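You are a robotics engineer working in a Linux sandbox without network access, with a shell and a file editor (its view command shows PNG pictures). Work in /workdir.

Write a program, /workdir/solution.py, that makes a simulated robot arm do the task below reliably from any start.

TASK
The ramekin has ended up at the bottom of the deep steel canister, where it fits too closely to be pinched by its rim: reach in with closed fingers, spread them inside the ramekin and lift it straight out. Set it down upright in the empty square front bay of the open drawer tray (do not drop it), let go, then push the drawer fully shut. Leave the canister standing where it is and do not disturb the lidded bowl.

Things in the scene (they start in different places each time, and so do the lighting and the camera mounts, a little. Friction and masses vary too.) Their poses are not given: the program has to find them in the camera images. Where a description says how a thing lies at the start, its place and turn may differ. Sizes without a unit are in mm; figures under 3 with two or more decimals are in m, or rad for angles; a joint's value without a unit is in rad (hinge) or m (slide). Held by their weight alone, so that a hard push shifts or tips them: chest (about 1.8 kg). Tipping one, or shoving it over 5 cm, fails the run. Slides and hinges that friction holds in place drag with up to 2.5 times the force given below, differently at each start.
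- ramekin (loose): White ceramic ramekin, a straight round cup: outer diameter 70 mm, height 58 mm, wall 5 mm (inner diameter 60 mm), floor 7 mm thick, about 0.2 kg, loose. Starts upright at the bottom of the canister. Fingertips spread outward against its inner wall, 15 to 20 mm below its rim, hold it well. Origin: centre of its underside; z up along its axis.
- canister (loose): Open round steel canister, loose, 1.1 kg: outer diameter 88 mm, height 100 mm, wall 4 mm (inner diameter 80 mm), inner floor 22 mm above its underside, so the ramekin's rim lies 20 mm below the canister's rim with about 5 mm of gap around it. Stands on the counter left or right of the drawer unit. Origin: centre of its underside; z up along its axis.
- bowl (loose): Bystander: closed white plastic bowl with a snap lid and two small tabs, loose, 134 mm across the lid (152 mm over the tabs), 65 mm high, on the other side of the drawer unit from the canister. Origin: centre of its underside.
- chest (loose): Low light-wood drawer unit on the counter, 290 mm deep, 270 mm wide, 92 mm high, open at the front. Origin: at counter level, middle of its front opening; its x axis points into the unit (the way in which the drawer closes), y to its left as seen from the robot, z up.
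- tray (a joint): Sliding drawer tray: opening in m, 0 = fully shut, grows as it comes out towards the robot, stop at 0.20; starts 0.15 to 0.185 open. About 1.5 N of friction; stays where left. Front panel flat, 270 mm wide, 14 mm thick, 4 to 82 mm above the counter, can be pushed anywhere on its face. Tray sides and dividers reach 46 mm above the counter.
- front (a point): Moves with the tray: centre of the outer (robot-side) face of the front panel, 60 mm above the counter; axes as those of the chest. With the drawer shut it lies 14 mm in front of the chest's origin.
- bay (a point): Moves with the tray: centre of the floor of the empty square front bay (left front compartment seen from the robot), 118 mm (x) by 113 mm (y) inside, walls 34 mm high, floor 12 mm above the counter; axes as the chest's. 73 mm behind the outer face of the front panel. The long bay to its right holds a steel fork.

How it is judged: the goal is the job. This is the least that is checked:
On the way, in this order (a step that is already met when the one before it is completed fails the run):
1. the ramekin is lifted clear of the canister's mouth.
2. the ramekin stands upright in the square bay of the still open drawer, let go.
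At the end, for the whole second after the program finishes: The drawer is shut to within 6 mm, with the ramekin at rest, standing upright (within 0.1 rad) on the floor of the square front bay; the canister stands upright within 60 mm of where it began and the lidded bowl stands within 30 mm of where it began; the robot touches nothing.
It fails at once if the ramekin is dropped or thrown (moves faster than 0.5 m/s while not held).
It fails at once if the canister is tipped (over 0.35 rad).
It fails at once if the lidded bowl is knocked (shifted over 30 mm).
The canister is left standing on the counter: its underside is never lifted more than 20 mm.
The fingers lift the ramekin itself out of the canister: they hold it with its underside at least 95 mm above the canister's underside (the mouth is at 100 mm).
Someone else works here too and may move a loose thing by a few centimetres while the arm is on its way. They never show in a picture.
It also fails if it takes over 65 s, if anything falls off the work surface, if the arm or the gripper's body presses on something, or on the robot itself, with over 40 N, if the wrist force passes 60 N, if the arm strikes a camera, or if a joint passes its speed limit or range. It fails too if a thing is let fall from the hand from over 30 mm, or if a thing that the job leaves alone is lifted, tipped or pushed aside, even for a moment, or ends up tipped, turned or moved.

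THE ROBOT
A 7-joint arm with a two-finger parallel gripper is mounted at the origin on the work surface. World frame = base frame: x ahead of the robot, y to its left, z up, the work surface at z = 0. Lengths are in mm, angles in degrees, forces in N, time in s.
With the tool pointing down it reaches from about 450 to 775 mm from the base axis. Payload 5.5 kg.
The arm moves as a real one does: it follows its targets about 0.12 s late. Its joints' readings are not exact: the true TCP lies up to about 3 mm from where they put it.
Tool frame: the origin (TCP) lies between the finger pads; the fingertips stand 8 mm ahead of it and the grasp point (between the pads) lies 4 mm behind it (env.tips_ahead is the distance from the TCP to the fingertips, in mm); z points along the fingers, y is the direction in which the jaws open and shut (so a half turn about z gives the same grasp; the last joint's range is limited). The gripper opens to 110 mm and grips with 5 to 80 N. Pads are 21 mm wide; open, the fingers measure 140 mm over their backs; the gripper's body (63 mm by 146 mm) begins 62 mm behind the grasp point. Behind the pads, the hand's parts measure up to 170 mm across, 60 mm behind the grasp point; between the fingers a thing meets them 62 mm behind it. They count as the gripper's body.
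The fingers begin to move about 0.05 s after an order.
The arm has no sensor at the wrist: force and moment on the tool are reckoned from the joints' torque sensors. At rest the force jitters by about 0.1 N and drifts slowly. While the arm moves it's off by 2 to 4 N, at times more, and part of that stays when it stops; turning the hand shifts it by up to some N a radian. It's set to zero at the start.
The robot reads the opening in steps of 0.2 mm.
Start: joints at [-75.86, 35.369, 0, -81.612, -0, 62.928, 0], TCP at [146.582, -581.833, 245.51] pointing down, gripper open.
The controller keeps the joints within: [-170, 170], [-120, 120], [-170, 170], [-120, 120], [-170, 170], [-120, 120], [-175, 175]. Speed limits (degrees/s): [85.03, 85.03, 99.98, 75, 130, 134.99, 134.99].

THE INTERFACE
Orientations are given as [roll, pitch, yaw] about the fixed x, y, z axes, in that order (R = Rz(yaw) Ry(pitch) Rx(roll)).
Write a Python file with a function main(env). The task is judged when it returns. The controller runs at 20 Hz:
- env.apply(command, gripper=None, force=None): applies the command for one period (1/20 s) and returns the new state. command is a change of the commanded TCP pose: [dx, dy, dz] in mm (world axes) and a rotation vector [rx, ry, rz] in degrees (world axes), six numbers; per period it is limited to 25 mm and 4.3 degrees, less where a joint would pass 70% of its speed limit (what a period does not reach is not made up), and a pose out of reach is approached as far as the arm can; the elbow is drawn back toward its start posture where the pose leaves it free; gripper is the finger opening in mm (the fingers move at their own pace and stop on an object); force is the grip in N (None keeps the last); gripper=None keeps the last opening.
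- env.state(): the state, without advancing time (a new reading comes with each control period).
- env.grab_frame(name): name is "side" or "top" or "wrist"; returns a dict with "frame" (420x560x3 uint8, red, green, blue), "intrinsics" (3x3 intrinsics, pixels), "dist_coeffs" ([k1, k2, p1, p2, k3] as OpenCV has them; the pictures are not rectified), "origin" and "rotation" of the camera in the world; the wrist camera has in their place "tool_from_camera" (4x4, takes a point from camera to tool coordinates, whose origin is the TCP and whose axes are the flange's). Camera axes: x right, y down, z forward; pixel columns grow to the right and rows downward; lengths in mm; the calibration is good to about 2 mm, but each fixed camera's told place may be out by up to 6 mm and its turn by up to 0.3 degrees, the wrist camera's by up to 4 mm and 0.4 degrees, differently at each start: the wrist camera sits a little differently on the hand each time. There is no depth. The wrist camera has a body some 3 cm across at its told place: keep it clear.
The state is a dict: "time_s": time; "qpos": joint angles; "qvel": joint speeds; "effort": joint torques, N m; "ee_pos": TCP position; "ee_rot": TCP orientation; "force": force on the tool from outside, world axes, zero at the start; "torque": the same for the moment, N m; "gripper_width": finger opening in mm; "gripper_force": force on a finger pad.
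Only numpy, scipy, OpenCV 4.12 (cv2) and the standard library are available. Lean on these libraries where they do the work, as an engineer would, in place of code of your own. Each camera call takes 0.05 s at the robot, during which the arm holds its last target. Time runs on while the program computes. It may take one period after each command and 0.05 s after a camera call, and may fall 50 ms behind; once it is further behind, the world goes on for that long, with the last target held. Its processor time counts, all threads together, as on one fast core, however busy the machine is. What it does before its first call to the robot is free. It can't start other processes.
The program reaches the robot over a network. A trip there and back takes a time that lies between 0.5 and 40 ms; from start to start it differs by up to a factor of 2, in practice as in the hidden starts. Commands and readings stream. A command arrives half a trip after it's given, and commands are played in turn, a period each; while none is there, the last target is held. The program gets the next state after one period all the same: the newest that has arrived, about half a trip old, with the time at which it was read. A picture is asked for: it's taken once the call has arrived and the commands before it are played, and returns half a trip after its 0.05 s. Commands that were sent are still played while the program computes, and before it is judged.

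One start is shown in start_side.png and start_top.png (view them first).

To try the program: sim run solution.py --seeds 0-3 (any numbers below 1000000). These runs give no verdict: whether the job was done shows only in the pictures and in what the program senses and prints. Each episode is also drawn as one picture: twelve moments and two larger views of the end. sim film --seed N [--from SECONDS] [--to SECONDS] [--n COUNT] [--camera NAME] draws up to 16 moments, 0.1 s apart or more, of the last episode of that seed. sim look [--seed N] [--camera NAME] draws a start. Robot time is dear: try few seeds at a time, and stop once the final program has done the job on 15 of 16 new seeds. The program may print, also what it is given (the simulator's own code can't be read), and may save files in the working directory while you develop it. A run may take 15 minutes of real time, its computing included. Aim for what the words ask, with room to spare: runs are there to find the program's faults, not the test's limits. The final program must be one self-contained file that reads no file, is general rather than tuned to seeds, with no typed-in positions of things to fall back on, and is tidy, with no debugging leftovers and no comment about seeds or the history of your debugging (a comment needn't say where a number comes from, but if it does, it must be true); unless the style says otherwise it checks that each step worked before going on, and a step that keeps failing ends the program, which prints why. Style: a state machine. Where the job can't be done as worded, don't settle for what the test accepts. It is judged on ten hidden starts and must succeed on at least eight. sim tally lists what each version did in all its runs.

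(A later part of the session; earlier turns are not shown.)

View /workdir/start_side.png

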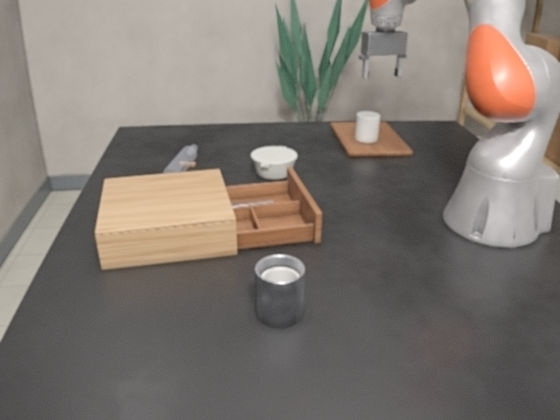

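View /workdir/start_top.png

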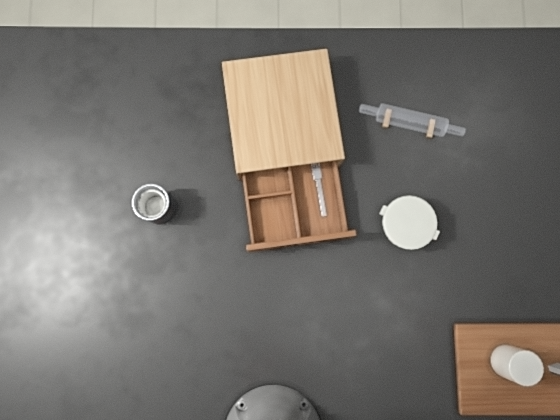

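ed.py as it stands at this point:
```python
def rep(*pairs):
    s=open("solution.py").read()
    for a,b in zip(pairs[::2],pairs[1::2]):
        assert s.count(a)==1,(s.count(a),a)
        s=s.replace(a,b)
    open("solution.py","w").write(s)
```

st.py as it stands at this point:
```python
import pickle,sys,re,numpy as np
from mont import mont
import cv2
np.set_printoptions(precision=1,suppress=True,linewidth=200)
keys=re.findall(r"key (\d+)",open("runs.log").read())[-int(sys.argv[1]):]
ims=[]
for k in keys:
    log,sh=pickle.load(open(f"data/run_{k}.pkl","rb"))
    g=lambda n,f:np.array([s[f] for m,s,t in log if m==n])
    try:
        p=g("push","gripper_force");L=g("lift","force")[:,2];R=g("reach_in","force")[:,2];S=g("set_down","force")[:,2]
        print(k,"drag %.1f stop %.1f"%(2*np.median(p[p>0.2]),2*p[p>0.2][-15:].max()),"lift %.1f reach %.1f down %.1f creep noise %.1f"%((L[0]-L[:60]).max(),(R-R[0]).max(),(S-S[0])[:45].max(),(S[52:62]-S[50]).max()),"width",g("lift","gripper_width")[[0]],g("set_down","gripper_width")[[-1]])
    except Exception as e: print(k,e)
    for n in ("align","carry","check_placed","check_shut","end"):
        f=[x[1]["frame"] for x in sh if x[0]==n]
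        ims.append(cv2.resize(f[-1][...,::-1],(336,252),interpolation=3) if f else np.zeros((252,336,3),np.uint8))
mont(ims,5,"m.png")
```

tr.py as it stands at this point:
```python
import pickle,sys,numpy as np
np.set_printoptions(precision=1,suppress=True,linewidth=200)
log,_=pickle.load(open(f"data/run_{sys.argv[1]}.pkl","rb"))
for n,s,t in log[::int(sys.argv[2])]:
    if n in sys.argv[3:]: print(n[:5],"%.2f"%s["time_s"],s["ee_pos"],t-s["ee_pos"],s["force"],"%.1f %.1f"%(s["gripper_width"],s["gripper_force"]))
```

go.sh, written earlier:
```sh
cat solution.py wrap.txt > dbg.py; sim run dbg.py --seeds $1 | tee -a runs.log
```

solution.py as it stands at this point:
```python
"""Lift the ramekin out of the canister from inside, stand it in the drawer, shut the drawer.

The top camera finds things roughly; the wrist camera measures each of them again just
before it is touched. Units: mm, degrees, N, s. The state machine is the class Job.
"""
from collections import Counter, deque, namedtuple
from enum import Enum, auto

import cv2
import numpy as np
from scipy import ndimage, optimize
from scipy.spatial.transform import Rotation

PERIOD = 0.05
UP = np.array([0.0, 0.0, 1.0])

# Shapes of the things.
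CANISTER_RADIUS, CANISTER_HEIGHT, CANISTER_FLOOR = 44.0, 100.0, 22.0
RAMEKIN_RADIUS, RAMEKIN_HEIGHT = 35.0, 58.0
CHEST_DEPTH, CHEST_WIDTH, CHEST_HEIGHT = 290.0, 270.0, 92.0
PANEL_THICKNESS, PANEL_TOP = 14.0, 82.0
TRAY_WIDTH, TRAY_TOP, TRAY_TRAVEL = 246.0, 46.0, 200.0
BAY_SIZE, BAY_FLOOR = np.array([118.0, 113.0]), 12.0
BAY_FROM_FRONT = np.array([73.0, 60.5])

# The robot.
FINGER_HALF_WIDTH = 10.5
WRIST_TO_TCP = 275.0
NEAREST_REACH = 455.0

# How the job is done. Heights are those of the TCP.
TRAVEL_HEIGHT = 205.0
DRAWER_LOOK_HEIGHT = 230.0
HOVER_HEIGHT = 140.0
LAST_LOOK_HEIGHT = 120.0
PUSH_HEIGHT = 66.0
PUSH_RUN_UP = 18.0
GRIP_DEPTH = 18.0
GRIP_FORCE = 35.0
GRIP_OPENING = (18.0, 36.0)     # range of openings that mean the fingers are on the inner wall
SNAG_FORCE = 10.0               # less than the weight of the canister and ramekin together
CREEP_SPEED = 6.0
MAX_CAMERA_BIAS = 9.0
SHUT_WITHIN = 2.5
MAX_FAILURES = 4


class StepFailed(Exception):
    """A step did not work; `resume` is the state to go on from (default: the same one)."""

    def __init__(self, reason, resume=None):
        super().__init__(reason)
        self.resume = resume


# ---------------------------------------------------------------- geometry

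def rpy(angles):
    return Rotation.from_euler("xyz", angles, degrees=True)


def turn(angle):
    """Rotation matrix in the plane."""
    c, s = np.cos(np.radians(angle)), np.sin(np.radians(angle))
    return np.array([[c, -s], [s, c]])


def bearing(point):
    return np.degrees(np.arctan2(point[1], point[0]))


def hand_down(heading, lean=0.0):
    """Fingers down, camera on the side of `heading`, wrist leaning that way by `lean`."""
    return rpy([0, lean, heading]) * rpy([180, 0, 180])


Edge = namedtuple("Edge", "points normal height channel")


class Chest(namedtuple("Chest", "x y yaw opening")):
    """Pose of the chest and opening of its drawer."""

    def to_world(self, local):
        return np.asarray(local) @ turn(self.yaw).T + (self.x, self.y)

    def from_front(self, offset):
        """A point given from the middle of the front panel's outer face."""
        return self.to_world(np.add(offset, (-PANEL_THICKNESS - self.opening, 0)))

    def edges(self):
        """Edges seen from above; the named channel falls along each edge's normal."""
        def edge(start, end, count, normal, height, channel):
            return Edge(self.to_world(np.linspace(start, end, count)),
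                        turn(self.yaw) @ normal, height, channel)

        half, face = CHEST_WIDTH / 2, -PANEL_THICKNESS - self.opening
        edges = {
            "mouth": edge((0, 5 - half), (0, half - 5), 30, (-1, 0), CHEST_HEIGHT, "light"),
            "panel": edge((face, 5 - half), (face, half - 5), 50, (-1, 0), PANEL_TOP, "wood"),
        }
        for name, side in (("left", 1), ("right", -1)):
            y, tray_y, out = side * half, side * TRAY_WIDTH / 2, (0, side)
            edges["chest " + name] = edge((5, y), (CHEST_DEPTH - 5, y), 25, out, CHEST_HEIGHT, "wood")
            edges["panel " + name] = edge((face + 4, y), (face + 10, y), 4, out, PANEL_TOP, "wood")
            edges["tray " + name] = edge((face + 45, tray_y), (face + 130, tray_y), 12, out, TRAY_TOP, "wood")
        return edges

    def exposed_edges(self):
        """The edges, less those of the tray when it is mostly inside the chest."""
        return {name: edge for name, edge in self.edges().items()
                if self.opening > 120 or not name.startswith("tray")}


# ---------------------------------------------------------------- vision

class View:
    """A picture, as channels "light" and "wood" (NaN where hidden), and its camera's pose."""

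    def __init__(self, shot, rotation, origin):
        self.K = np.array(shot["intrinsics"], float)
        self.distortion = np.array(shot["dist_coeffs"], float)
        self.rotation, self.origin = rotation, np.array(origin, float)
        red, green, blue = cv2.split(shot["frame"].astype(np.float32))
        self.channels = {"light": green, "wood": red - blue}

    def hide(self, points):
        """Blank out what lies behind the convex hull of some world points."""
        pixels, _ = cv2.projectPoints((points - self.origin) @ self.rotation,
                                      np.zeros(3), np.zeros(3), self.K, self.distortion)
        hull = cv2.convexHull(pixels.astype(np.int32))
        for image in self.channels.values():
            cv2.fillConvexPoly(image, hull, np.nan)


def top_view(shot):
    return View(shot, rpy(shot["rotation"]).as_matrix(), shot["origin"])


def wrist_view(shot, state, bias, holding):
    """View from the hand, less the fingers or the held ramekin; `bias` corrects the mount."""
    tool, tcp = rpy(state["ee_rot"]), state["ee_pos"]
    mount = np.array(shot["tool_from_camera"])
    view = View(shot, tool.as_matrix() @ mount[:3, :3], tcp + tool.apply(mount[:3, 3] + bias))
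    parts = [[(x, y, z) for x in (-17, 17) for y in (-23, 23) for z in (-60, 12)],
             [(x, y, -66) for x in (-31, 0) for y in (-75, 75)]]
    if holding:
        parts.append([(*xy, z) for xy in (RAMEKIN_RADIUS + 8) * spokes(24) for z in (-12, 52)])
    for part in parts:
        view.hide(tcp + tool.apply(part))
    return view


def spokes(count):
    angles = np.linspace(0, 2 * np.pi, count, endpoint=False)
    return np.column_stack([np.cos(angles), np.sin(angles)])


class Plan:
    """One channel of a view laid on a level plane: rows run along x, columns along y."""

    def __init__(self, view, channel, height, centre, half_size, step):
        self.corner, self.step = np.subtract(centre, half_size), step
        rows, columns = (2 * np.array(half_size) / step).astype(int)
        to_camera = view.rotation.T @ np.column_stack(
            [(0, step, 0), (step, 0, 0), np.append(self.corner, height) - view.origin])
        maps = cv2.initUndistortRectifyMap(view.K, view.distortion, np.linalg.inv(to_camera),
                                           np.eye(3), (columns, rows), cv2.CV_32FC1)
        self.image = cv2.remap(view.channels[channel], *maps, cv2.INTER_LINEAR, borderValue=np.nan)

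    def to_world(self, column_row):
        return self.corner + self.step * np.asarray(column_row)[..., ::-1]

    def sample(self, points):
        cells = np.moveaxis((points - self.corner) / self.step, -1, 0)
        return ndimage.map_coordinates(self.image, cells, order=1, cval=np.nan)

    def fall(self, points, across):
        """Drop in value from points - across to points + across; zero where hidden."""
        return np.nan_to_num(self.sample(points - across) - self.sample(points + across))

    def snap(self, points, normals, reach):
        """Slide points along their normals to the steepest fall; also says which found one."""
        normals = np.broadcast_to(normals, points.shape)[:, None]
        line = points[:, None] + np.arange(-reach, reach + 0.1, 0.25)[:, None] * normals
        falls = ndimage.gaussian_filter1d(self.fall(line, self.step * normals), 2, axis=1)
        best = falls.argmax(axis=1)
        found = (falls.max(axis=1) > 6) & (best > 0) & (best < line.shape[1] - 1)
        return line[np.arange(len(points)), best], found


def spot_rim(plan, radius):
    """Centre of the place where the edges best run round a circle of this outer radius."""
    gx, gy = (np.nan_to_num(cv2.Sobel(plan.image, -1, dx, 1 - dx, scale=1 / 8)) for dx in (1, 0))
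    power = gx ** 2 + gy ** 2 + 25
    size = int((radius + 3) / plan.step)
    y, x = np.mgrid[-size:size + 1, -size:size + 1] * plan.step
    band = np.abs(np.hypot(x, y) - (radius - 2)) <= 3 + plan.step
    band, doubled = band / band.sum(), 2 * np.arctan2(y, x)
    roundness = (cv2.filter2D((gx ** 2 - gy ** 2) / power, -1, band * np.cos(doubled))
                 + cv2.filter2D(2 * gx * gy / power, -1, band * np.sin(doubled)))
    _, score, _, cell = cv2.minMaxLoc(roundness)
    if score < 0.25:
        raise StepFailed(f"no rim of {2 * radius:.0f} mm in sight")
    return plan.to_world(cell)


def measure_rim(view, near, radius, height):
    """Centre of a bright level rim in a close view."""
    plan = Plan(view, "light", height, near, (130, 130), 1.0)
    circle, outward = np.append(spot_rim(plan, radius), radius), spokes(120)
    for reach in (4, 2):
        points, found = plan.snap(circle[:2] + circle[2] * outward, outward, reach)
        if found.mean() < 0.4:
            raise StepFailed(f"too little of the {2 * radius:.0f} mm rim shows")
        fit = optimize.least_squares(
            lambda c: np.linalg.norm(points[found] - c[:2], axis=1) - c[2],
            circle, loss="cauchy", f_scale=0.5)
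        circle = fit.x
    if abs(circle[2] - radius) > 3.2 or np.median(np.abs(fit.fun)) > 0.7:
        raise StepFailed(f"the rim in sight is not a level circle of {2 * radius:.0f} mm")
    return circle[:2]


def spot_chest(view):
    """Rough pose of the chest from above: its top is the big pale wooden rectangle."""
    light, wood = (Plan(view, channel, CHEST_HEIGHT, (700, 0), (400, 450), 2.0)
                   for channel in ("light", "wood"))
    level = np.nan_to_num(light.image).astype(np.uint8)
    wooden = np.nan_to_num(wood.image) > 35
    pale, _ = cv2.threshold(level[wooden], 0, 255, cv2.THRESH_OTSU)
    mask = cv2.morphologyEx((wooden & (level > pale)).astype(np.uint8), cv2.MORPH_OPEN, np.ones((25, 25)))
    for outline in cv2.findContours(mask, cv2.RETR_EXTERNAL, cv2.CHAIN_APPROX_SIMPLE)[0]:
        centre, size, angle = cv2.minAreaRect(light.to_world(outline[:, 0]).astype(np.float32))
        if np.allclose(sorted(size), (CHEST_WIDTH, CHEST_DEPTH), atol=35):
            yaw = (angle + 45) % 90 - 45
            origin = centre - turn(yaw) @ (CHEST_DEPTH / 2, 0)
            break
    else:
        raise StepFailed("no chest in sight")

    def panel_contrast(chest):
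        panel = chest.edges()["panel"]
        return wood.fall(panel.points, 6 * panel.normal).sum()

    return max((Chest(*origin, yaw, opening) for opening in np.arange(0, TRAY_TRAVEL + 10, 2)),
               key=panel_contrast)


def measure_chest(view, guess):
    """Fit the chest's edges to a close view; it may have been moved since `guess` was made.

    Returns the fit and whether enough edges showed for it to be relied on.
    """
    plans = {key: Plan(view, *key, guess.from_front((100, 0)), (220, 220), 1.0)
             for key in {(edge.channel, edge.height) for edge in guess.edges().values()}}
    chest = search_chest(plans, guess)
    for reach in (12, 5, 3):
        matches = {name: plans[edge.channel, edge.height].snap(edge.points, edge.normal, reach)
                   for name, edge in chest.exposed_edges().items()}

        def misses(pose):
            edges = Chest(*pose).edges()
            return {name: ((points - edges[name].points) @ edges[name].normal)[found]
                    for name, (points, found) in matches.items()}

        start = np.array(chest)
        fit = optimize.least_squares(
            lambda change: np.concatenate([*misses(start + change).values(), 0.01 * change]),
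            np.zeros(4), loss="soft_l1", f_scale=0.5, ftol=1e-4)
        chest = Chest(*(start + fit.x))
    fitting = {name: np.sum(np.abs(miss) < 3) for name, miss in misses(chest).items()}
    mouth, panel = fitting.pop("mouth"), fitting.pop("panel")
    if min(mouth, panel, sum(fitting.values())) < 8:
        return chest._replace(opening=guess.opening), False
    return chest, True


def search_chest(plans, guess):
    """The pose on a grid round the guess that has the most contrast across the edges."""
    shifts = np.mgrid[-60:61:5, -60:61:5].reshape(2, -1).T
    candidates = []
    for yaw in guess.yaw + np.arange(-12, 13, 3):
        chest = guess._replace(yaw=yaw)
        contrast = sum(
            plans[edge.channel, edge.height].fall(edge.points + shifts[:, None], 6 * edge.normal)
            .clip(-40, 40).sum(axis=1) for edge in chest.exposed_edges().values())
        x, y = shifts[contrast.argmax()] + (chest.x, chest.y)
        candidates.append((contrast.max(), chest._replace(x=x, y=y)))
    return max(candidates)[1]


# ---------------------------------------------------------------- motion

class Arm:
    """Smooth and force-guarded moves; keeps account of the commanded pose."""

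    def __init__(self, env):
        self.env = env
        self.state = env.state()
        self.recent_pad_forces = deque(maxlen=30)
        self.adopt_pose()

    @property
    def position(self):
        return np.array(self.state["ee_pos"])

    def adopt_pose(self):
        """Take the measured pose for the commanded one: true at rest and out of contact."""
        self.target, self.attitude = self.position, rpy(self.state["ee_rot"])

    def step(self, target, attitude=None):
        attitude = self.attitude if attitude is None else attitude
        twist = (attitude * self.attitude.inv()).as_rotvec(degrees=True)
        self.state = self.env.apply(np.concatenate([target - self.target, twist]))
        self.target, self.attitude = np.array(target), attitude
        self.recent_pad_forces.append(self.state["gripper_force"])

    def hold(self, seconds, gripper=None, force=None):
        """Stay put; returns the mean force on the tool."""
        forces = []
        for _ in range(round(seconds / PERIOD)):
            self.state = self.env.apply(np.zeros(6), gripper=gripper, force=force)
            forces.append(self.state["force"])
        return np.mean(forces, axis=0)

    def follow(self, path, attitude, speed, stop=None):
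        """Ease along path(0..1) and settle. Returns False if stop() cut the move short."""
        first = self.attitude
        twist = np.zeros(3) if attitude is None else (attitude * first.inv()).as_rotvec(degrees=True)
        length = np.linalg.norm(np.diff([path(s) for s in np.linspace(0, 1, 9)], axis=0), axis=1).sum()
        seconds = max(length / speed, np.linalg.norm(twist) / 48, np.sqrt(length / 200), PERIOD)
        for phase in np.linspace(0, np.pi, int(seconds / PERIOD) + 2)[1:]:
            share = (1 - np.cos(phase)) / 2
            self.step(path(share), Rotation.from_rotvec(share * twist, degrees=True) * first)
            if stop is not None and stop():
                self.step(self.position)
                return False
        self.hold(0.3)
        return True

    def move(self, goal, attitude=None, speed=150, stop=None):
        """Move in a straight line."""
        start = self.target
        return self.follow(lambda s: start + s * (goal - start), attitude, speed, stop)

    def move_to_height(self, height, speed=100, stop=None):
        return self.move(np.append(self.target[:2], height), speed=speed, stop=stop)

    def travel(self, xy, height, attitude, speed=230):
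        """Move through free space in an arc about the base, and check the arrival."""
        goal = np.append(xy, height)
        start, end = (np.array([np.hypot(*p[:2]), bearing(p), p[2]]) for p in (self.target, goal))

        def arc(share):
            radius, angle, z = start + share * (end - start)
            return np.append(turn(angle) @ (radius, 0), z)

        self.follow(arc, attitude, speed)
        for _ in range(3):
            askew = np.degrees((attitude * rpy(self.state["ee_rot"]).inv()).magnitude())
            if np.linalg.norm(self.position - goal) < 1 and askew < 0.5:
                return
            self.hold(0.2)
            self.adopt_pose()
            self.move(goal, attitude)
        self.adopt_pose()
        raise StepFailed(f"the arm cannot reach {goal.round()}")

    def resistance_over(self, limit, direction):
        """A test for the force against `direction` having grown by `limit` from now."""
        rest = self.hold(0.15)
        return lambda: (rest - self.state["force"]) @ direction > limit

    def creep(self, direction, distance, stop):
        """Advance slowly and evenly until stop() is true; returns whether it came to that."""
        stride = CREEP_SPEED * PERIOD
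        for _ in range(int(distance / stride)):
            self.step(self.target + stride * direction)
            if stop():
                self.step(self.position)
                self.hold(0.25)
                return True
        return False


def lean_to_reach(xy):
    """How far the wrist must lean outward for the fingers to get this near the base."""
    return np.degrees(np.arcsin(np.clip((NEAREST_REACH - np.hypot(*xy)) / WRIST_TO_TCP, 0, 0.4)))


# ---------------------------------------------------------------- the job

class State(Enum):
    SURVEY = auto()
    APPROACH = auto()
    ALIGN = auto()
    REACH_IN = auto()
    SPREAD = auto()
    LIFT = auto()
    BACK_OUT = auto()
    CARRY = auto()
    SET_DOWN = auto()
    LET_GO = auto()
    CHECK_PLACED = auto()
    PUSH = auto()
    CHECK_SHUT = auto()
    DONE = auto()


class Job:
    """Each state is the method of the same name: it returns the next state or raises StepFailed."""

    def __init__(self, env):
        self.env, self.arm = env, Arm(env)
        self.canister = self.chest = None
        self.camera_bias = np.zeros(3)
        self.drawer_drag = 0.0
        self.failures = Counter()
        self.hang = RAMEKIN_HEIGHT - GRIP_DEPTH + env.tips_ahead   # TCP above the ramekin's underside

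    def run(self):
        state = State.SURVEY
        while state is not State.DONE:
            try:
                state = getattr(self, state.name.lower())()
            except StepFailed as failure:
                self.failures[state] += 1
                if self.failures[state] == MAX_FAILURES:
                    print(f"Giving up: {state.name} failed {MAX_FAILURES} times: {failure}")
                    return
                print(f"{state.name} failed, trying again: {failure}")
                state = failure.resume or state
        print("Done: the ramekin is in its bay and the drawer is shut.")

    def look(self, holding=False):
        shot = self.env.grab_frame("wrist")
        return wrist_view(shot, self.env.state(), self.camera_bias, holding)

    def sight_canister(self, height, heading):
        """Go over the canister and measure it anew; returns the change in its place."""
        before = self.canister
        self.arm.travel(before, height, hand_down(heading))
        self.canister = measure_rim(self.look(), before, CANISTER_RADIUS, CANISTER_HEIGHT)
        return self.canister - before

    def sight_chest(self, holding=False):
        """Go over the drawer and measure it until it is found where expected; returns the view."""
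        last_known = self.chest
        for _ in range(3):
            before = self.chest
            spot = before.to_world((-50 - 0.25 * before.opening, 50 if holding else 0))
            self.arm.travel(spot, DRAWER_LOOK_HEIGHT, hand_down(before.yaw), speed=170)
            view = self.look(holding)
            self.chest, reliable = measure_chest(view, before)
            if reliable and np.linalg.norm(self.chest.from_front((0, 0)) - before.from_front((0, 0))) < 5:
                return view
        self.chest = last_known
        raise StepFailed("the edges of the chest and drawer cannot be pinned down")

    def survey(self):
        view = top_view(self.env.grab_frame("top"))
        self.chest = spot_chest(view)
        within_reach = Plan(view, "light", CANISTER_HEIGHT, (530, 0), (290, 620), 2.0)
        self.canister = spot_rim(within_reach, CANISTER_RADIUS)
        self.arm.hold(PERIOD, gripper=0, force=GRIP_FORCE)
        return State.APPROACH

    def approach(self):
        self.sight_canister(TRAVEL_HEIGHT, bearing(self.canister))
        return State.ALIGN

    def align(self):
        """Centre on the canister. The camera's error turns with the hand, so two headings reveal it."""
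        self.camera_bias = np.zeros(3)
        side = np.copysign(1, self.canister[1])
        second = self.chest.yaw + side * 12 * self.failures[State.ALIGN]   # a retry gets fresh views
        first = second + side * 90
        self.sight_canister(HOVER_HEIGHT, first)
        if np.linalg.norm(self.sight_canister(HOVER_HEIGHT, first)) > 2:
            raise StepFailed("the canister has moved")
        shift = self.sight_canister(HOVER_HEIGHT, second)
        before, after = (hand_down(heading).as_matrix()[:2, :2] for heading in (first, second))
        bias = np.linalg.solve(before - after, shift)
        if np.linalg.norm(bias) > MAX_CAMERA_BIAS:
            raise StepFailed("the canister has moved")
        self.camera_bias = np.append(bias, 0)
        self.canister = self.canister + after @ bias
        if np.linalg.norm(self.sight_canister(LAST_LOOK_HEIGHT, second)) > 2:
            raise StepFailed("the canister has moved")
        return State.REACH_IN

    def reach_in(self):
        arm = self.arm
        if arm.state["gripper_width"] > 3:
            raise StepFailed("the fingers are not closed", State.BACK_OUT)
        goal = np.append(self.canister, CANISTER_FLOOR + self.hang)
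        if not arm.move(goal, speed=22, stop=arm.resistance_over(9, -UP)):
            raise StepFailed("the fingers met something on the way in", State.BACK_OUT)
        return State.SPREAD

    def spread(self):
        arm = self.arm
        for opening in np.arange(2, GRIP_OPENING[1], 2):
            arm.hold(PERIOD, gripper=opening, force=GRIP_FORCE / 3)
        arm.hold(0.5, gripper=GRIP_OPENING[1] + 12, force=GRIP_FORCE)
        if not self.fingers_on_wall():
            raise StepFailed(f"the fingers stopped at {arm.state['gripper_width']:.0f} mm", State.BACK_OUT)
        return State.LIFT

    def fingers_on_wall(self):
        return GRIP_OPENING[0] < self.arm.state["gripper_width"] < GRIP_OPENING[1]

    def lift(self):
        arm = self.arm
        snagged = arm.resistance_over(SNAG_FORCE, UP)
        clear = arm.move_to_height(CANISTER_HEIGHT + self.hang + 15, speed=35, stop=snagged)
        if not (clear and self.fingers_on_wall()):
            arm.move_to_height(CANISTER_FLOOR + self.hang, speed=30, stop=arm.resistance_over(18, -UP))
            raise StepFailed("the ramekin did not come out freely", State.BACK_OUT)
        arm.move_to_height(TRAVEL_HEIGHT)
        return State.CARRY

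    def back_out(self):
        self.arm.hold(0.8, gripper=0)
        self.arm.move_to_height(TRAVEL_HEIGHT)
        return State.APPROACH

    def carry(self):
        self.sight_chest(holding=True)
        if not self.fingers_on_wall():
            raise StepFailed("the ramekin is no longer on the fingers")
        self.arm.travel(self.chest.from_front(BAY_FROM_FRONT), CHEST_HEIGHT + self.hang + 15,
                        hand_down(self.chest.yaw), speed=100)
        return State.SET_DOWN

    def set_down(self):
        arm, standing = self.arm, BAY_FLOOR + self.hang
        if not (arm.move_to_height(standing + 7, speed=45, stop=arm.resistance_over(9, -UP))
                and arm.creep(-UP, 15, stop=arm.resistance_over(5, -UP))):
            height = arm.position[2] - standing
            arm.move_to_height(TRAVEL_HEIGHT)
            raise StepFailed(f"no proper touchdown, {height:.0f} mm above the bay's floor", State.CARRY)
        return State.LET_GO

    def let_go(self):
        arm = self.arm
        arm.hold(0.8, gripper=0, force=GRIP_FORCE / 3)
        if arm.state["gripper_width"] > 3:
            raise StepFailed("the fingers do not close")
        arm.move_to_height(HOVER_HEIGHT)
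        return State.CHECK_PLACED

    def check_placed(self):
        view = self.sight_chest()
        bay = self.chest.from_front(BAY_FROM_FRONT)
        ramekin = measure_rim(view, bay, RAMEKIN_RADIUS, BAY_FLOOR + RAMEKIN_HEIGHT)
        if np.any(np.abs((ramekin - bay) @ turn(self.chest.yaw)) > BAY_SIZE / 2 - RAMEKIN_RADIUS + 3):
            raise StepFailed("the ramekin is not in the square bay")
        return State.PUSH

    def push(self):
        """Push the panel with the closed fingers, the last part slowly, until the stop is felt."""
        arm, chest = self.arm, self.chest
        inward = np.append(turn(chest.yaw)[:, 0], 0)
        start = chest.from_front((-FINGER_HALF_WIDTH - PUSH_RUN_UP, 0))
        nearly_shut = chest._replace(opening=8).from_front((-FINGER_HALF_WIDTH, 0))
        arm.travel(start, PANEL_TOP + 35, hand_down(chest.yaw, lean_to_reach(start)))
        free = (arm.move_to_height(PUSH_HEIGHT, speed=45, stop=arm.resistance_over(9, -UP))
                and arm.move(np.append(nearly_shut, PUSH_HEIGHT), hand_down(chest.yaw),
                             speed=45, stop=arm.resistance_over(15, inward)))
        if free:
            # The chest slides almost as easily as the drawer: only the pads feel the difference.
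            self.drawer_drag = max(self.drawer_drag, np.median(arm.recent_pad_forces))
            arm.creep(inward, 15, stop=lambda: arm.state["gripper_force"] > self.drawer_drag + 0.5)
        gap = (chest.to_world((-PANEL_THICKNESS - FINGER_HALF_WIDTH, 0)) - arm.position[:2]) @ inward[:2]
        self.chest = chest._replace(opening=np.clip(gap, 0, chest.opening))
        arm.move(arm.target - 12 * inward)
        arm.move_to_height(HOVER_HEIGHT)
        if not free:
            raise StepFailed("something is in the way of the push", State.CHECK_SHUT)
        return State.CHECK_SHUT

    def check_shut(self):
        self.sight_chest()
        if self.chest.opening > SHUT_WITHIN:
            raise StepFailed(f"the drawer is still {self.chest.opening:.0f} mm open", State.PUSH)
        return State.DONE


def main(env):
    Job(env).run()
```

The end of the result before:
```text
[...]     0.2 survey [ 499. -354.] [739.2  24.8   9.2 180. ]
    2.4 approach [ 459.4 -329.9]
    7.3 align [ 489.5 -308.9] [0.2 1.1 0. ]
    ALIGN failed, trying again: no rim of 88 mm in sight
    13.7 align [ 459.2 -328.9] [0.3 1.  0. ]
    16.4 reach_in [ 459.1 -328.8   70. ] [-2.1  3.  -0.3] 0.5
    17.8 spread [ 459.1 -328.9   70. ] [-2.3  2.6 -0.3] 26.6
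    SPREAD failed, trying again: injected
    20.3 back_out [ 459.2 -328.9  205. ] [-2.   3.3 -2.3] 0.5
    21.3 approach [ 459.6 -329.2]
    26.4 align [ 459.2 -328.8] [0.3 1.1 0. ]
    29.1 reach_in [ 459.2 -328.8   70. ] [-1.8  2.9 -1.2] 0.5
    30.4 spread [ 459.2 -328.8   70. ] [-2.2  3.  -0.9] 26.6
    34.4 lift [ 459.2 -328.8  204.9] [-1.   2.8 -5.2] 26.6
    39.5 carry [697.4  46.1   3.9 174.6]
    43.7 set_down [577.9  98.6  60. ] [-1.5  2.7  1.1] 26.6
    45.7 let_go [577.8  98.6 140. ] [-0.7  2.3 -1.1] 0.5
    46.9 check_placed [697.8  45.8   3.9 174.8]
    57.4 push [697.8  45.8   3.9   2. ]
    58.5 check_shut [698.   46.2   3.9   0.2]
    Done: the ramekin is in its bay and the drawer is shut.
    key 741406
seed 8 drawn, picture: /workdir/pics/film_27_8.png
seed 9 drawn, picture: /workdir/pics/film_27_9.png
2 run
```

```bash
cd /workdir; python3 - <<'E'
from ed import rep
rep('''        self.canister = measure_rim(self.look(), before, CANISTER_RADIUS, CANISTER_HEIGHT)
        return self.canister - before
''','''        try:
            self.canister = measure_rim(self.look(), before, CANISTER_RADIUS, CANISTER_HEIGHT)
        except StepFailed as failure:
            raise StepFailed(str(failure), State.APPROACH) from failure
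        change = self.canister - before
        if np.linalg.norm(change) > 15:
            print(f"The canister is {np.linalg.norm(change):.0f} mm from where it was last seen.")
        return change
''',
"        self.sight_canister(TRAVEL_HEIGHT, bearing(self.canister))\n",
"        height = TRAVEL_HEIGHT + 30 * self.failures[State.APPROACH]   # a retry gets a wider view\n        self.sight_canister(height, bearing(self.canister))\n",
'''            raise StepFailed("the ramekin is not in the square bay")
''','''            raise StepFailed("the ramekin is not in the square bay")
        print(f"The ramekin stands {np.linalg.norm(ramekin - bay):.0f} mm from the middle of the bay.")
''',
'print("Done: the ramekin is in its bay and the drawer is shut.")','print(f"Done: the drawer is shut to {max(self.chest.opening, 0):.1f} mm.")')
E
sim run solution.py --seeds 100-105 | tee final.log
```

```text
seed 100: ran (53.3 s, 0.55 s of it while the program computed)
  peaks (forces smoothed over 0.04 s; joint_speed as a share of its limit): {'wrist_N': 6.42, 'joint_speed': 0.46}
  printed:
    The ramekin stands 1 mm from the middle of the bay.
    CHECK_SHUT failed, trying again: the drawer is still 10 mm open
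    Done: the drawer is shut to 0.0 mm.
seed 101: ran (42.53 s, 0.35 s of it while the program computed)
  peaks (forces smoothed over 0.04 s; joint_speed as a share of its limit): {'wrist_N': 7.35, 'joint_speed': 0.57}
  printed:
    The ramekin stands 1 mm from the middle of the bay.
    Done: the drawer is shut to 0.2 mm.
seed 102: ran (40.15 s, 0.28 s of it while the program computed)
  peaks (forces smoothed over 0.04 s; joint_speed as a share of its limit): {'wrist_N': 5.68, 'joint_speed': 0.55}
  printed:
    The ramekin stands 3 mm from the middle of the bay.
    Done: the drawer is shut to 0.0 mm.
seed 103: ran (45.85 s, 0.42 s of it while the program computed)
  peaks (forces smoothed over 0.04 s; joint_speed as a share of its limit): {'wrist_N': 7.26, 'joint_speed': 0.47}
  printed:
    The ramekin stands 1 mm from the middle of the bay.
    Done: the drawer is shut to 0.1 mm.
seed 104: ran (40.77 s, 0.35 s of it while the program computed)
  peaks (forces smoothed over 0.04 s; joint_speed as a share of its limit): {'wrist_N': 7.38, 'joint_speed': 0.55}
  printed:
    The ramekin stands 0 mm from the middle of the bay.
    Done: the drawer is shut to 0.2 mm.
seed 105: ran (40.57 s, 0.33 s of it while the program computed)
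  peaks (forces smoothed over 0.04 s; joint_speed as a share of its limit): {'wrist_N': 6.39, 'joint_speed': 0.56}
  printed:
    The canister is 16 mm from where it was last seen.
    The ramekin stands 3 mm from the middle of the bay.
    Done: the drawer is shut to 0.3 mm.
seed 100 drawn, picture: /workdir/pics/film_33_100.png
seed 101 drawn, picture: /workdir/pics/film_33_101.png
seed 102 drawn, picture: /workdir/pics/film_33_102.png
seed 103 drawn, picture: /workdir/pics/film_33_103.png
seed 104 drawn, picture: /workdir/pics/film_33_104.png
seed 105 drawn, picture: /workdir/pics/film_33_105.png
6 run
```

```bash
cd /workdir; sh go.sh 100; python3 st.py 1; k=$(grep -o "key .*" runs.log | tail -1 | cut -c5-); python3 tr.py $k 4 push | cut -c1-90
```

View /workdir/pics/film_33_100.png

```text
seed 100: ran (53.41 s, 0.6 s of it while the program computed)
  peaks (forces smoothed over 0.04 s; joint_speed as a share of its limit): {'wrist_N': 6.45, 'joint_speed': 0.46}
  printed:
    0.2 survey [376. 420.] [638.4  40.5  -7.3 184. ]
    6.0 approach [377.7 428.9]
    10.6 align [379.8 430. ] [-2.3 -1.   0. ]
    13.3 reach_in [379.8 430.   70. ] [1.2 3.  1.6] 0.5
    14.7 spread [379.8 430.   70. ] [1.  2.4 1.6] 27.1
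    18.6 lift [379.7 430.  204.9] [ 1.   2.  -1.1] 27.1
    23.2 carry [644.4  47.1  -8.  183.3]
    27.4 set_down [529.7 124.4  59.9] [2.3 3.1 2.9] 27.1
    29.3 let_go [529.7 124.4 140. ] [ 2.2  4.3 -0.7] 0.5
    The ramekin stands 1 mm from the middle of the bay.
    30.6 check_placed [644.7  46.8  -8.  183. ]
    42.2 push [644.7  46.8  -8.    0. ]
    44.1 check_shut [661.1  43.4  -7.8   9.3]
    CHECK_SHUT failed, trying again: the drawer is still 9 mm open
    50.9 push [661.1  43.4  -7.8   1.1]
    52.0 check_shut [661.4  43.5  -7.8  -0. ]
    Done: the drawer is shut to 0.0 mm.
    key 908787
seed 100 drawn, picture: /workdir/pics/film_34_100.png
1 run
908787 drag 3.6 stop 5.3 lift 4.7 reach 0.8 down 0.4 creep noise 0.4 width [27.1] [27.1]
push 30.75 [545.9  61.3 226.8] [-4.1  0.8 -3.6] [4.6 3.1 1.9] 0.5 0.0
push 30.95 [522.4  65.8 205.8] [-11.2   1.9  -9.6] [2.8 2.1 2.7] 0.5 0.0
push 31.15 [483.5  71.9 171.3] [-13.8   1.7 -11.7] [3.2 4.4 1.1] 0.5 0.0
push 31.35 [445.3  76.2 137.8] [-10.4   0.9  -8.9] [1.3 2.8 0.3] 0.5 0.0
push 31.55 [424.1  77.9 119.4] [-2.7  0.2 -2.4] [ 1.8  1.8 -1.3] 0.5 0.0
push 31.75 [421.5  78.1 117.1] [-0.1  0.  -0.1] [2.8 2.4 0.8] 0.5 0.0
push 31.95 [421.4  78.1 117. ] [-0.  0. -0.] [3.  2.2 0.5] 0.5 0.0
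push 32.15 [421.4  78.1 116. ] [-0.   0.  -1.1] [2.8 1.5 1.6] 0.5 0.0
push 32.35 [421.5  78.1 109.4] [-0.   0.  -3.2] [2.6 2.  0.7] 0.5 0.0
push 32.55 [421.4  78.1  97.6] [-0.  -0.  -4.3] [2.3 2.8 1.4] 0.5 0.0
push 32.75 [421.4  78.1  84. ] [-0.  -0.  -4.3] [1.3 3.3 1. ] 0.5 0.0
push 32.95 [421.4  78.1  72.6] [ 0.   0.  -2.9] [0.2 2.7 0.8] 0.5 0.0
push 33.15 [421.4  78.1  66.8] [ 0.1  0.  -0.8] [2.1 3.8 0.3] 0.5 0.0
push 33.35 [421.4  78.1  66. ] [ 0.  0. -0.] [1.8 3.5 0.2] 0.5 0.0
push 33.55 [421.4  78.1  66. ] [ 0. -0.  0.] [1.7 3.5 0.3] 0.5 0.0
push 33.75 [421.7  78.   66. ] [ 0.3 -0.   0. ] [1.9 3.6 0.2] 0.5 0.0
push 33.95 [423.6  77.8  66. ] [ 0.9 -0.1  0. ] [1.  3.3 0.5] 0.5 0.0
push 34.15 [427.4  77.2  66. ] [ 1.6 -0.2  0. ] [1.9 2.5 1.7] 0.5 0.0
push 34.35 [433.2  76.4  66. ] [ 2.2 -0.3  0. ] [1.4 2.6 1.3] 0.5 0.0
push 34.55 [440.5  75.4  66. ] [ 3.  -0.4  0. ] [-1.6  4.5  1.8] 0.5 1.9
push 34.75 [449.7  74.2  65.9] [ 3.5 -0.6  0.1] [-2.1  6.1  2.4] 0.5 1.9
push 34.95 [460.3  72.7  65.9] [ 4.  -0.6  0.1] [-1.7  4.4  1.2] 0.5 1.9
push 35.15 [472.1  71.1  65.9] [ 4.3 -0.7  0.1] [-1.1  4.7  0.8] 0.5 1.9
push 35.35 [484.8  69.3  65.9] [ 4.6 -0.7  0.1] [-2.5  5.  -0.4] 0.5 1.9
push 35.55 [498.2  67.4  65.9] [ 4.8 -0.7  0.1] [-2.5  4.9 -0.9] 0.5 1.9
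push 35.75 [512.1  65.4  65.9] [ 4.9 -0.7  0.1] [-1.5  4.5 -2.7] 0.5 1.8
push 35.95 [526.   63.5  65.8] [ 4.9 -0.7  0.2] [-2.2  3.2 -2.1] 0.5 1.8
push 36.15 [539.7  61.5  65.8] [ 4.8 -0.7  0.2] [-1.8  3.6 -1.9] 0.5 1.8
push 36.35 [552.9  59.7  65.8] [ 4.6 -0.6  0.2] [-1.4  3.7 -3.1] 0.5 1.8
push 36.55 [565.4  57.9  65.8] [ 4.3 -0.6  0.2] [-1.6  3.3 -2.8] 0.5 1.9
push 36.75 [576.8  56.3  65.8] [ 3.9 -0.5  0.2] [-2.6  3.2 -2.8] 0.5 1.8
push 36.95 [586.9  54.9  65.8] [ 3.5 -0.5  0.2] [-2.2  2.5 -2.2] 0.5 1.8
push 37.15 [595.6  53.7  65.8] [ 3.  -0.4  0.2] [-1.3  4.7 -2.6] 0.5 1.8
push 37.35 [602.5  52.7  65.7] [ 2.4 -0.3  0.3] [-2.1  3.6 -3.6] 0.5 1.8
push 37.55 [607.6  52.   65.7] [ 1.8 -0.2  0.3] [-2.7  3.  -2.5] 0.5 1.8
push 37.75 [610.8  51.6  65.8] [ 1.1 -0.2  0.2] [-2.1  4.9 -3.2] 0.5 1.8
push 37.95 [612.   51.4  65.7] [ 0.5 -0.1  0.3] [-3.1  4.7 -2.7] 0.5 1.8
push 38.15 [612.1  51.4  65.8] [ 0.4 -0.1  0.2] [-3.   5.1 -2.7] 0.5 1.8
push 38.35 [612.6  51.4  65.8] [ 0.8 -0.1  0.2] [-3.5  5.  -2.4] 0.5 1.8
push 38.55 [613.8  51.2  65.8] [ 0.8 -0.2  0.2] [-3.3  5.5 -2.4] 0.5 1.8
push 38.75 [615.   51.1  65.8] [ 0.8 -0.2  0.2] [-3.1  5.8 -2.1] 0.5 1.8
push 38.95 [616.2  50.9  65.8] [ 0.8 -0.2  0.2] [-2.1  5.3 -2.9] 0.5 1.8
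push 39.15 [617.4  50.8  65.8] [ 0.8 -0.2  0.2] [-1.7  5.3 -2.9] 0.5 1.8
push 39.35 [618.6  50.6  65.8] [ 0.8 -0.2  0.2] [-2.3  6.3 -3.1] 0.5 1.8
push 39.55 [619.8  50.4  65.8] [ 0.8 -0.2  0.2] [-2.8  5.8 -3.1] 0.5 1.8
push 39.75 [621.   50.2  65.8] [ 0.8 -0.2  0.2] [-3.6  5.5 -2.9] 0.5 1.8
push 39.95 [622.1  50.1  65.8] [ 0.8 -0.2  0.2] [-2.9  5.5 -2.4] 0.5 1.8
push 40.15 [623.3  49.9  65.8] [ 0.8 -0.2  0.2] [-2.6  4.4 -3.1] 0.5 1.8
push 40.35 [624.5  49.7  65.8] [ 0.8 -0.2  0.2] [-2.4  4.2 -3. ] 0.5 1.8
push 40.55 [625.7  49.6  65.8] [ 0.8 -0.2  0.2] [-2.7  4.5 -1.9] 0.5 1.8
push 40.75 [625.3  49.6  65.9] [-2.3  0.3  0.1] [2.4 3.4 1.8] 0.5 0.0
push 40.95 [616.3  50.8  66. ] [-1.1  0.1  0. ] [ 2.5  3.2 -0.5] 0.5 0.0
push 41.15 [615.2  51.   66. ] [-0.  0. -0.] [3.  3.2 0.4] 0.5 0.0
push 41.35 [615.1  51.   69.3] [0.1 0.  3.8] [ 2.7  3.7 -1.9] 0.5 0.0
push 41.55 [615.1  51.   89.9] [0.1 0.  9.2] [2.  3.8 0.6] 0.5 0.0
push 41.75 [615.3  51.  119.1] [-0.1 -0.   8.7] [1.6 3.2 0.7] 0.5 0.0
push 41.95 [615.4  51.  137.6] [-0.2 -0.   2.4] [ 2.4  3.9 -0. ] 0.5 0.0
push 42.15 [615.2  51.  139.9] [-0.  -0.   0.1] [ 1.2  3.1 -0. ] 0.5 0.0
push 44.25 [609.2  50.5 228.4] [-0.1 -0.  -2.7] [2.  1.8 2.8] 0.5 0.0
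push 44.45 [609.4  50.5 206.4] [ -0.2  -0.  -11.3] [3.1 2.9 3.2] 0.5 0.0
push 44.65 [609.6  50.5 165.8] [ -0.1  -0.  -13.9] [2.4 2.9 1.4] 0.5 0.0
push 44.85 [609.6  50.5 129.6] [ 0.1 -0.  -8.3] [2.9 3.2 0.4] 0.5 0.0
push 45.05 [609.6  50.4 117.5] [ 0.1  0.  -0.5] [2.4 3.9 0.7] 0.5 0.0
push 45.25 [609.7  50.4 117. ] [ 0.  0. -0.] [2.2 4.1 1.3] 0.5 0.0
push 45.45 [609.7  50.5 116.9] [ 0.  -0.  -0.2] [2.2 4.  1.8] 0.5 0.0
push 45.65 [609.8  50.5 113.5] [-0.  -0.  -2.2] [1.5 3.1 2.3] 0.5 0.0
push 45.85 [609.8  50.5 103.9] [-0.  -0.  -3.9] [1.  2.5 0.8] 0.5 0.0
push 46.05 [609.7  50.5  90.8] [-0.   0.  -4.5] [1.2 2.2 2.2] 0.5 0.0
push 46.25 [609.7  50.5  77.8] [ 0.   0.  -3.7] [1.6 3.1 2.2] 0.5 0.0
push 46.45 [609.7  50.4  68.8] [ 0.   0.  -1.9] [2.  4.3 1.5] 0.5 0.0
push 46.65 [609.7  50.5  66.1] [ 0.   0.  -0.1] [2.4 3.3 1.3] 0.5 0.0
push 46.85 [609.7  50.5  66. ] [ 0. -0.  0.] [2.5 3.2 1.3] 0.5 0.0
push 47.05 [609.9  50.4  66. ] [ 0.4 -0.1  0. ] [2.  3.1 1.4] 0.5 0.0
push 47.25 [617.   49.5  66. ] [ 3.9 -0.6 -0. ] [1.6 3.2 1.1] 0.5 0.0
push 47.45 [627.1  48.1  66. ] [ 1.8 -0.2  0. ] [-1.6  3.4  3.9] 0.5 1.9
push 47.65 [628.6  47.9  66. ] [ 0.3 -0.1  0. ] [-1.9  3.5  3.4] 0.5 1.8
push 47.85 [628.9  47.8  66. ] [ 0.5 -0.1  0. ] [-1.9  3.5  3.3] 0.5 1.8
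push 48.05 [630.1  47.7  66. ] [ 0.6 -0.1  0. ] [-2.7  4.   3. ] 0.5 1.8
push 48.25 [631.2  47.5  66. ] [ 0.6 -0.1  0. ] [-2.8  4.9  3.3] 0.5 1.8
push 48.45 [632.4  47.4  66. ] [ 0.6 -0.1  0. ] [-1.5  4.6  3.7] 0.5 1.8
push 48.65 [633.6  47.2  66. ] [ 0.6 -0.1 -0. ] [-1.6  4.5  4.4] 0.5 1.8
push 48.85 [634.8  47.1  66. ] [ 0.6 -0.1  0. ] [-2.   4.8  4.6] 0.5 1.8
push 49.05 [635.9  46.9  66. ] [ 0.7 -0.2  0. ] [-3.   3.9  5.6] 0.5 2.6
push 49.25 [635.7  47.   66. ] [-0.  0.  0.] [2.1 3.  1.6] 0.5 0.0
push 49.45 [634.1  47.2  66. ] [-2.5  0.4  0. ] [3.1 2.6 2.2] 0.5 0.0
push 49.65 [624.9  48.5  66. ] [-1.1  0.1 -0. ] [1.4 3.1 1.2] 0.5 0.0
push 49.85 [623.9  48.6  66. ] [-0.  0. -0.] [1.8 3.  1.3] 0.5 0.0
push 50.05 [623.7  48.6  69.3] [0.1 0.  3.8] [ 1.3  2.5 -0. ] 0.5 0.0
push 50.25 [623.8  48.6  89.9] [0.1 0.  9.2] [ 1.2  2.2 -1.2] 0.5 0.0
push 50.45 [623.9  48.6 119.1] [-0.1 -0.   8.7] [1.9 2.9 1.3] 0.5 0.0
push 50.65 [624.   48.6 137.6] [-0.2 -0.   2.4] [2.5 2.9 1.7] 0.5 0.0
push 50.85 [623.8  48.6 140. ] [-0. -0.  0.] [2.7 1.9 0.1] 0.5 0.0
```

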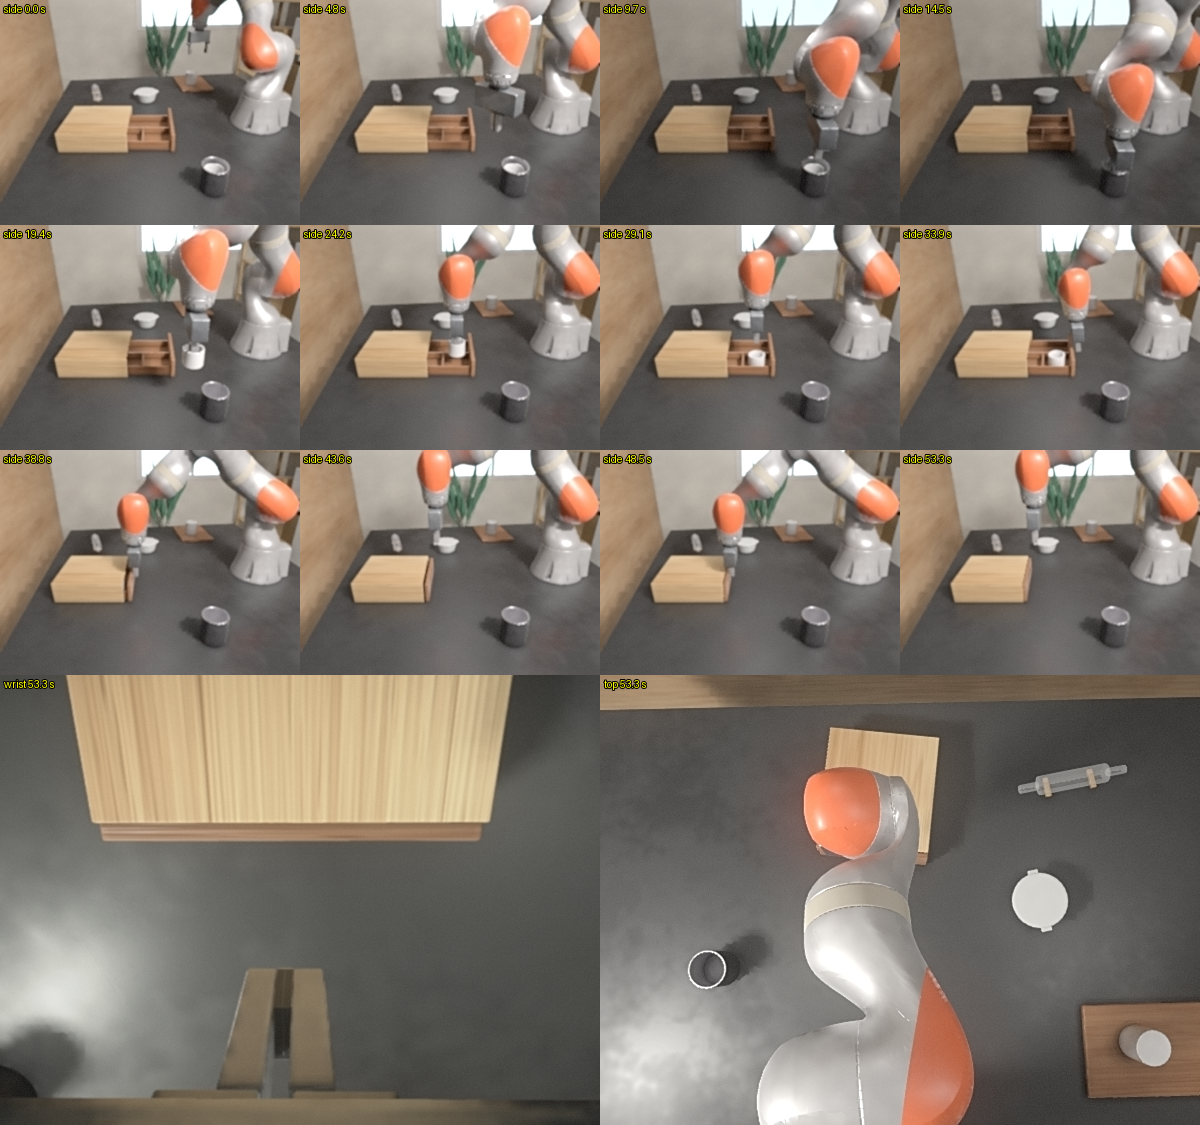

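```bash
cd /workdir; python3 - <<'E'
from ed import rep
rep("PUSH_HEIGHT = 66.0\n","PUSH_HEIGHT = 74.0\nPUSH_SLOPE = 0.1\n",
'''until the stop is felt."""''','''until the stop is felt.

        The fingers slide down the panel as they go, so that their friction presses the chest
        onto the counter and helps it to stay put.
        """''',
'''        nearly_shut = chest._replace(opening=8).from_front((-FINGER_HALF_WIDTH, 0))
''','''        slant = inward - PUSH_SLOPE * UP
        nearly_shut = np.append(start, PUSH_HEIGHT) + (PUSH_RUN_UP + chest.opening - 8) * slant
''',
"arm.move(np.append(nearly_shut, PUSH_HEIGHT), hand_down","arm.move(nearly_shut, hand_down",
"arm.creep(inward, 15","arm.creep(slant, 15",
'''    def check_shut(self):
        self.sight_chest()
''','''    def check_shut(self):
        before = self.chest.to_world((0, 0))
        self.sight_chest()
        print(f"The push moved the chest by {np.linalg.norm(self.chest.to_world((0, 0)) - before):.0f} mm.")
''')
E
sh go.sh 0 | tail -10; sh go.sh 100 | tail -10; python3 st.py 2; python3 tr.py 908787 5 push | cut -c1-90
```

```text
    25.5 let_go [528.6  48.5 140. ] [-7.7 -2.5 -0.7] 0.5
    The ramekin stands 2 mm from the middle of the bay.
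    26.8 check_placed [638.  -28.4  -8.  178.4]
    37.5 push [638.  -28.4  -8.    1.1]
    The push moved the chest by 0 mm.
    38.6 check_shut [638.3 -28.4  -8.1   0.1]
    Done: the drawer is shut to 0.1 mm.
    key 812807
seed 0 drawn, picture: /workdir/pics/film_35_0.png
1 run
    29.3 let_go [529.7 124.4 140. ] [ 2.3  4.3 -0.3] 0.5
    The ramekin stands 1 mm from the middle of the bay.
    30.5 check_placed [644.7  46.8  -8.  183. ]
    41.4 push [644.7  46.8  -8.    0.8]
    The push moved the chest by 1 mm.
    42.5 check_shut [645.6  47.2  -8.    0.2]
    Done: the drawer is shut to 0.2 mm.
    key 908787
seed 100 drawn, picture: /workdir/pics/film_36_100.png
1 run
812807 drag 3.8 stop 8.1 lift 5.2 reach 2.4 down 1.8 creep noise 0.5 width [27.6] [27.6]
908787 drag 3.7 stop 5.9 lift 4.8 reach 1.2 down 0.1 creep noise 0.5 width [27.1] [27.1]
push 30.64 [548.2  60.8 228.8] [-2.1  0.4 -1.9] [4.2 3.3 1.6] 0.5 0.0
push 30.89 [522.4  65.7 205.8] [-11.2   1.9  -9.6] [3.4 3.1 2.7] 0.5 0.0
push 31.14 [473.2  73.2 162.2] [-13.5   1.5 -11.4] [1.8 4.2 0.8] 0.5 0.0
push 31.39 [431.8  77.3 126. ] [-6.9  0.5 -6. ] [0.9 3.3 0.8] 0.5 0.0
push 31.64 [421.6  78.  117.2] [-0.2  0.  -0.2] [3.  2.6 0.5] 0.5 0.0
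push 31.89 [421.4  78.  117. ] [-0.  0.  0.] [3.1 2.5 0.5] 0.5 0.0
push 32.14 [421.5  78.  114.7] [-0.   0.  -1.8] [2.7 1.7 1.6] 0.5 0.0
push 32.39 [421.5  78.  102.9] [-0. -0. -4.] [1.4 2.2 0.1] 0.5 0.0
push 32.64 [421.4  78.   86.8] [-0.  -0.  -3.9] [2.6 2.7 1.5] 0.5 0.0
push 32.89 [421.4  78.   75.8] [ 0.   0.  -1.5] [2.7 3.  1.7] 0.5 0.0
push 33.14 [421.4  78.   74. ] [ 0.  0. -0.] [1.6 3.4 1.4] 0.5 0.0
push 33.39 [421.4  78.   74. ] [0. 0. 0.] [1.3 3.3 1.3] 0.5 0.0
push 33.64 [422.4  77.9  73.9] [ 0.6 -0.1 -0.1] [1.1 2.9 1.5] 0.5 0.0
push 33.89 [426.2  77.3  73.5] [ 1.4 -0.2 -0.1] [1.3 3.  0.6] 0.5 0.0
push 34.14 [433.   76.4  72.8] [ 2.1 -0.3 -0.2] [2.  2.4 2. ] 0.5 0.0
push 34.39 [442.2  75.1  71.9] [ 3.  -0.5 -0.3] [-2.5  3.3  6. ] 0.5 2.0
push 34.64 [454.2  73.5  70.7] [ 3.6 -0.5 -0.4] [-2.7  4.3  5.5] 0.5 2.1
push 34.89 [468.1  71.5  69.3] [ 4.1 -0.6 -0.4] [-1.8  3.3  5.3] 0.5 2.2
push 35.14 [483.7  69.4  67.7] [ 4.4 -0.7 -0.4] [-1.4  3.7  5.3] 0.5 2.0
push 35.39 [500.3  67.   66. ] [ 4.6 -0.7 -0.5] [-1.3  4.9  4.7] 0.5 2.0
push 35.64 [517.5  64.6  64.3] [ 4.7 -0.7 -0.5] [-2.5  4.8  4.8] 0.5 2.0
push 35.89 [534.6  62.2  62.6] [ 4.6 -0.7 -0.5] [-1.2  3.4  3.8] 0.5 2.0
push 36.14 [551.2  59.9  60.9] [ 4.4 -0.7 -0.4] [-2.   3.4  4.6] 0.5 2.0
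push 36.39 [566.6  57.8  59.3] [ 4.  -0.6 -0.4] [-2.3  4.   5. ] 0.5 1.9
push 36.64 [580.4  55.8  57.9] [ 3.5 -0.5 -0.4] [-1.6  3.1  4.5] 0.5 1.9
push 36.89 [592.2  54.2  56.8] [ 2.9 -0.5 -0.3] [-2.   3.   4.8] 0.5 1.8
push 37.14 [601.5  52.9  55.8] [ 2.2 -0.4 -0.2] [-1.5  4.9  5.1] 0.5 1.8
push 37.39 [608.   52.   55.2] [ 1.5 -0.3 -0.1] [-2.6  4.   3.4] 0.5 1.8
push 37.64 [611.6  51.5  54.8] [ 0.7 -0.1 -0.1] [-2.3  3.   4.2] 0.5 1.8
push 37.89 [612.4  51.4  54.7] [ 0.2 -0.1 -0. ] [-3.1  4.   4.2] 0.5 1.8
push 38.14 [612.7  51.3  54.7] [ 0.5 -0.1 -0.1] [-2.7  4.2  4.3] 0.5 1.8
push 38.39 [614.1  51.1  54.6] [ 0.5 -0.1 -0.1] [-3.1  3.7  4.1] 0.5 1.8
push 38.64 [615.6  50.9  54.4] [ 0.6 -0.1 -0.1] [-2.9  4.6  4.6] 0.5 1.8
push 38.89 [617.   50.7  54.3] [ 0.5 -0.1 -0.1] [-2.4  4.2  4.4] 0.5 1.8
push 39.14 [618.5  50.5  54.1] [ 0.6 -0.1 -0.1] [-1.5  4.4  3.9] 0.5 1.8
push 39.39 [619.9  50.3  54. ] [ 0.7 -0.1 -0.1] [-4.2  4.9  5.8] 0.5 2.8
push 39.64 [619.7  50.4  54. ] [-0. -0. -0.] [ 0.5  4.  -0. ] 0.5 0.0
push 39.89 [612.8  51.3  54. ] [-3.9  0.6  0. ] [2.7 3.8 0.5] 0.5 0.0
push 40.14 [607.9  52.   54. ] [-0.1 -0.  -0. ] [2.4 1.6 0.5] 0.5 0.0
push 40.39 [607.7  52.   56.7] [0.1 0.  3.1] [2.4 2.5 0. ] 0.5 0.0
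push 40.64 [607.8  52.   80.6] [ 0.  -0.   8.9] [ 2.9  3.4 -0.7] 0.5 0.0
push 40.89 [607.9  52.  116.2] [-0.1 -0.   8.5] [2.8 3.1 0.7] 0.5 0.0
push 41.14 [608.  52. 138.] [-0.1  0.   2. ] [1.3 3.5 1.2] 0.5 0.0
push 41.39 [607.8  52.  140. ] [-0. -0.  0.] [ 1.5  3.8 -0.2] 0.5 0.0
```

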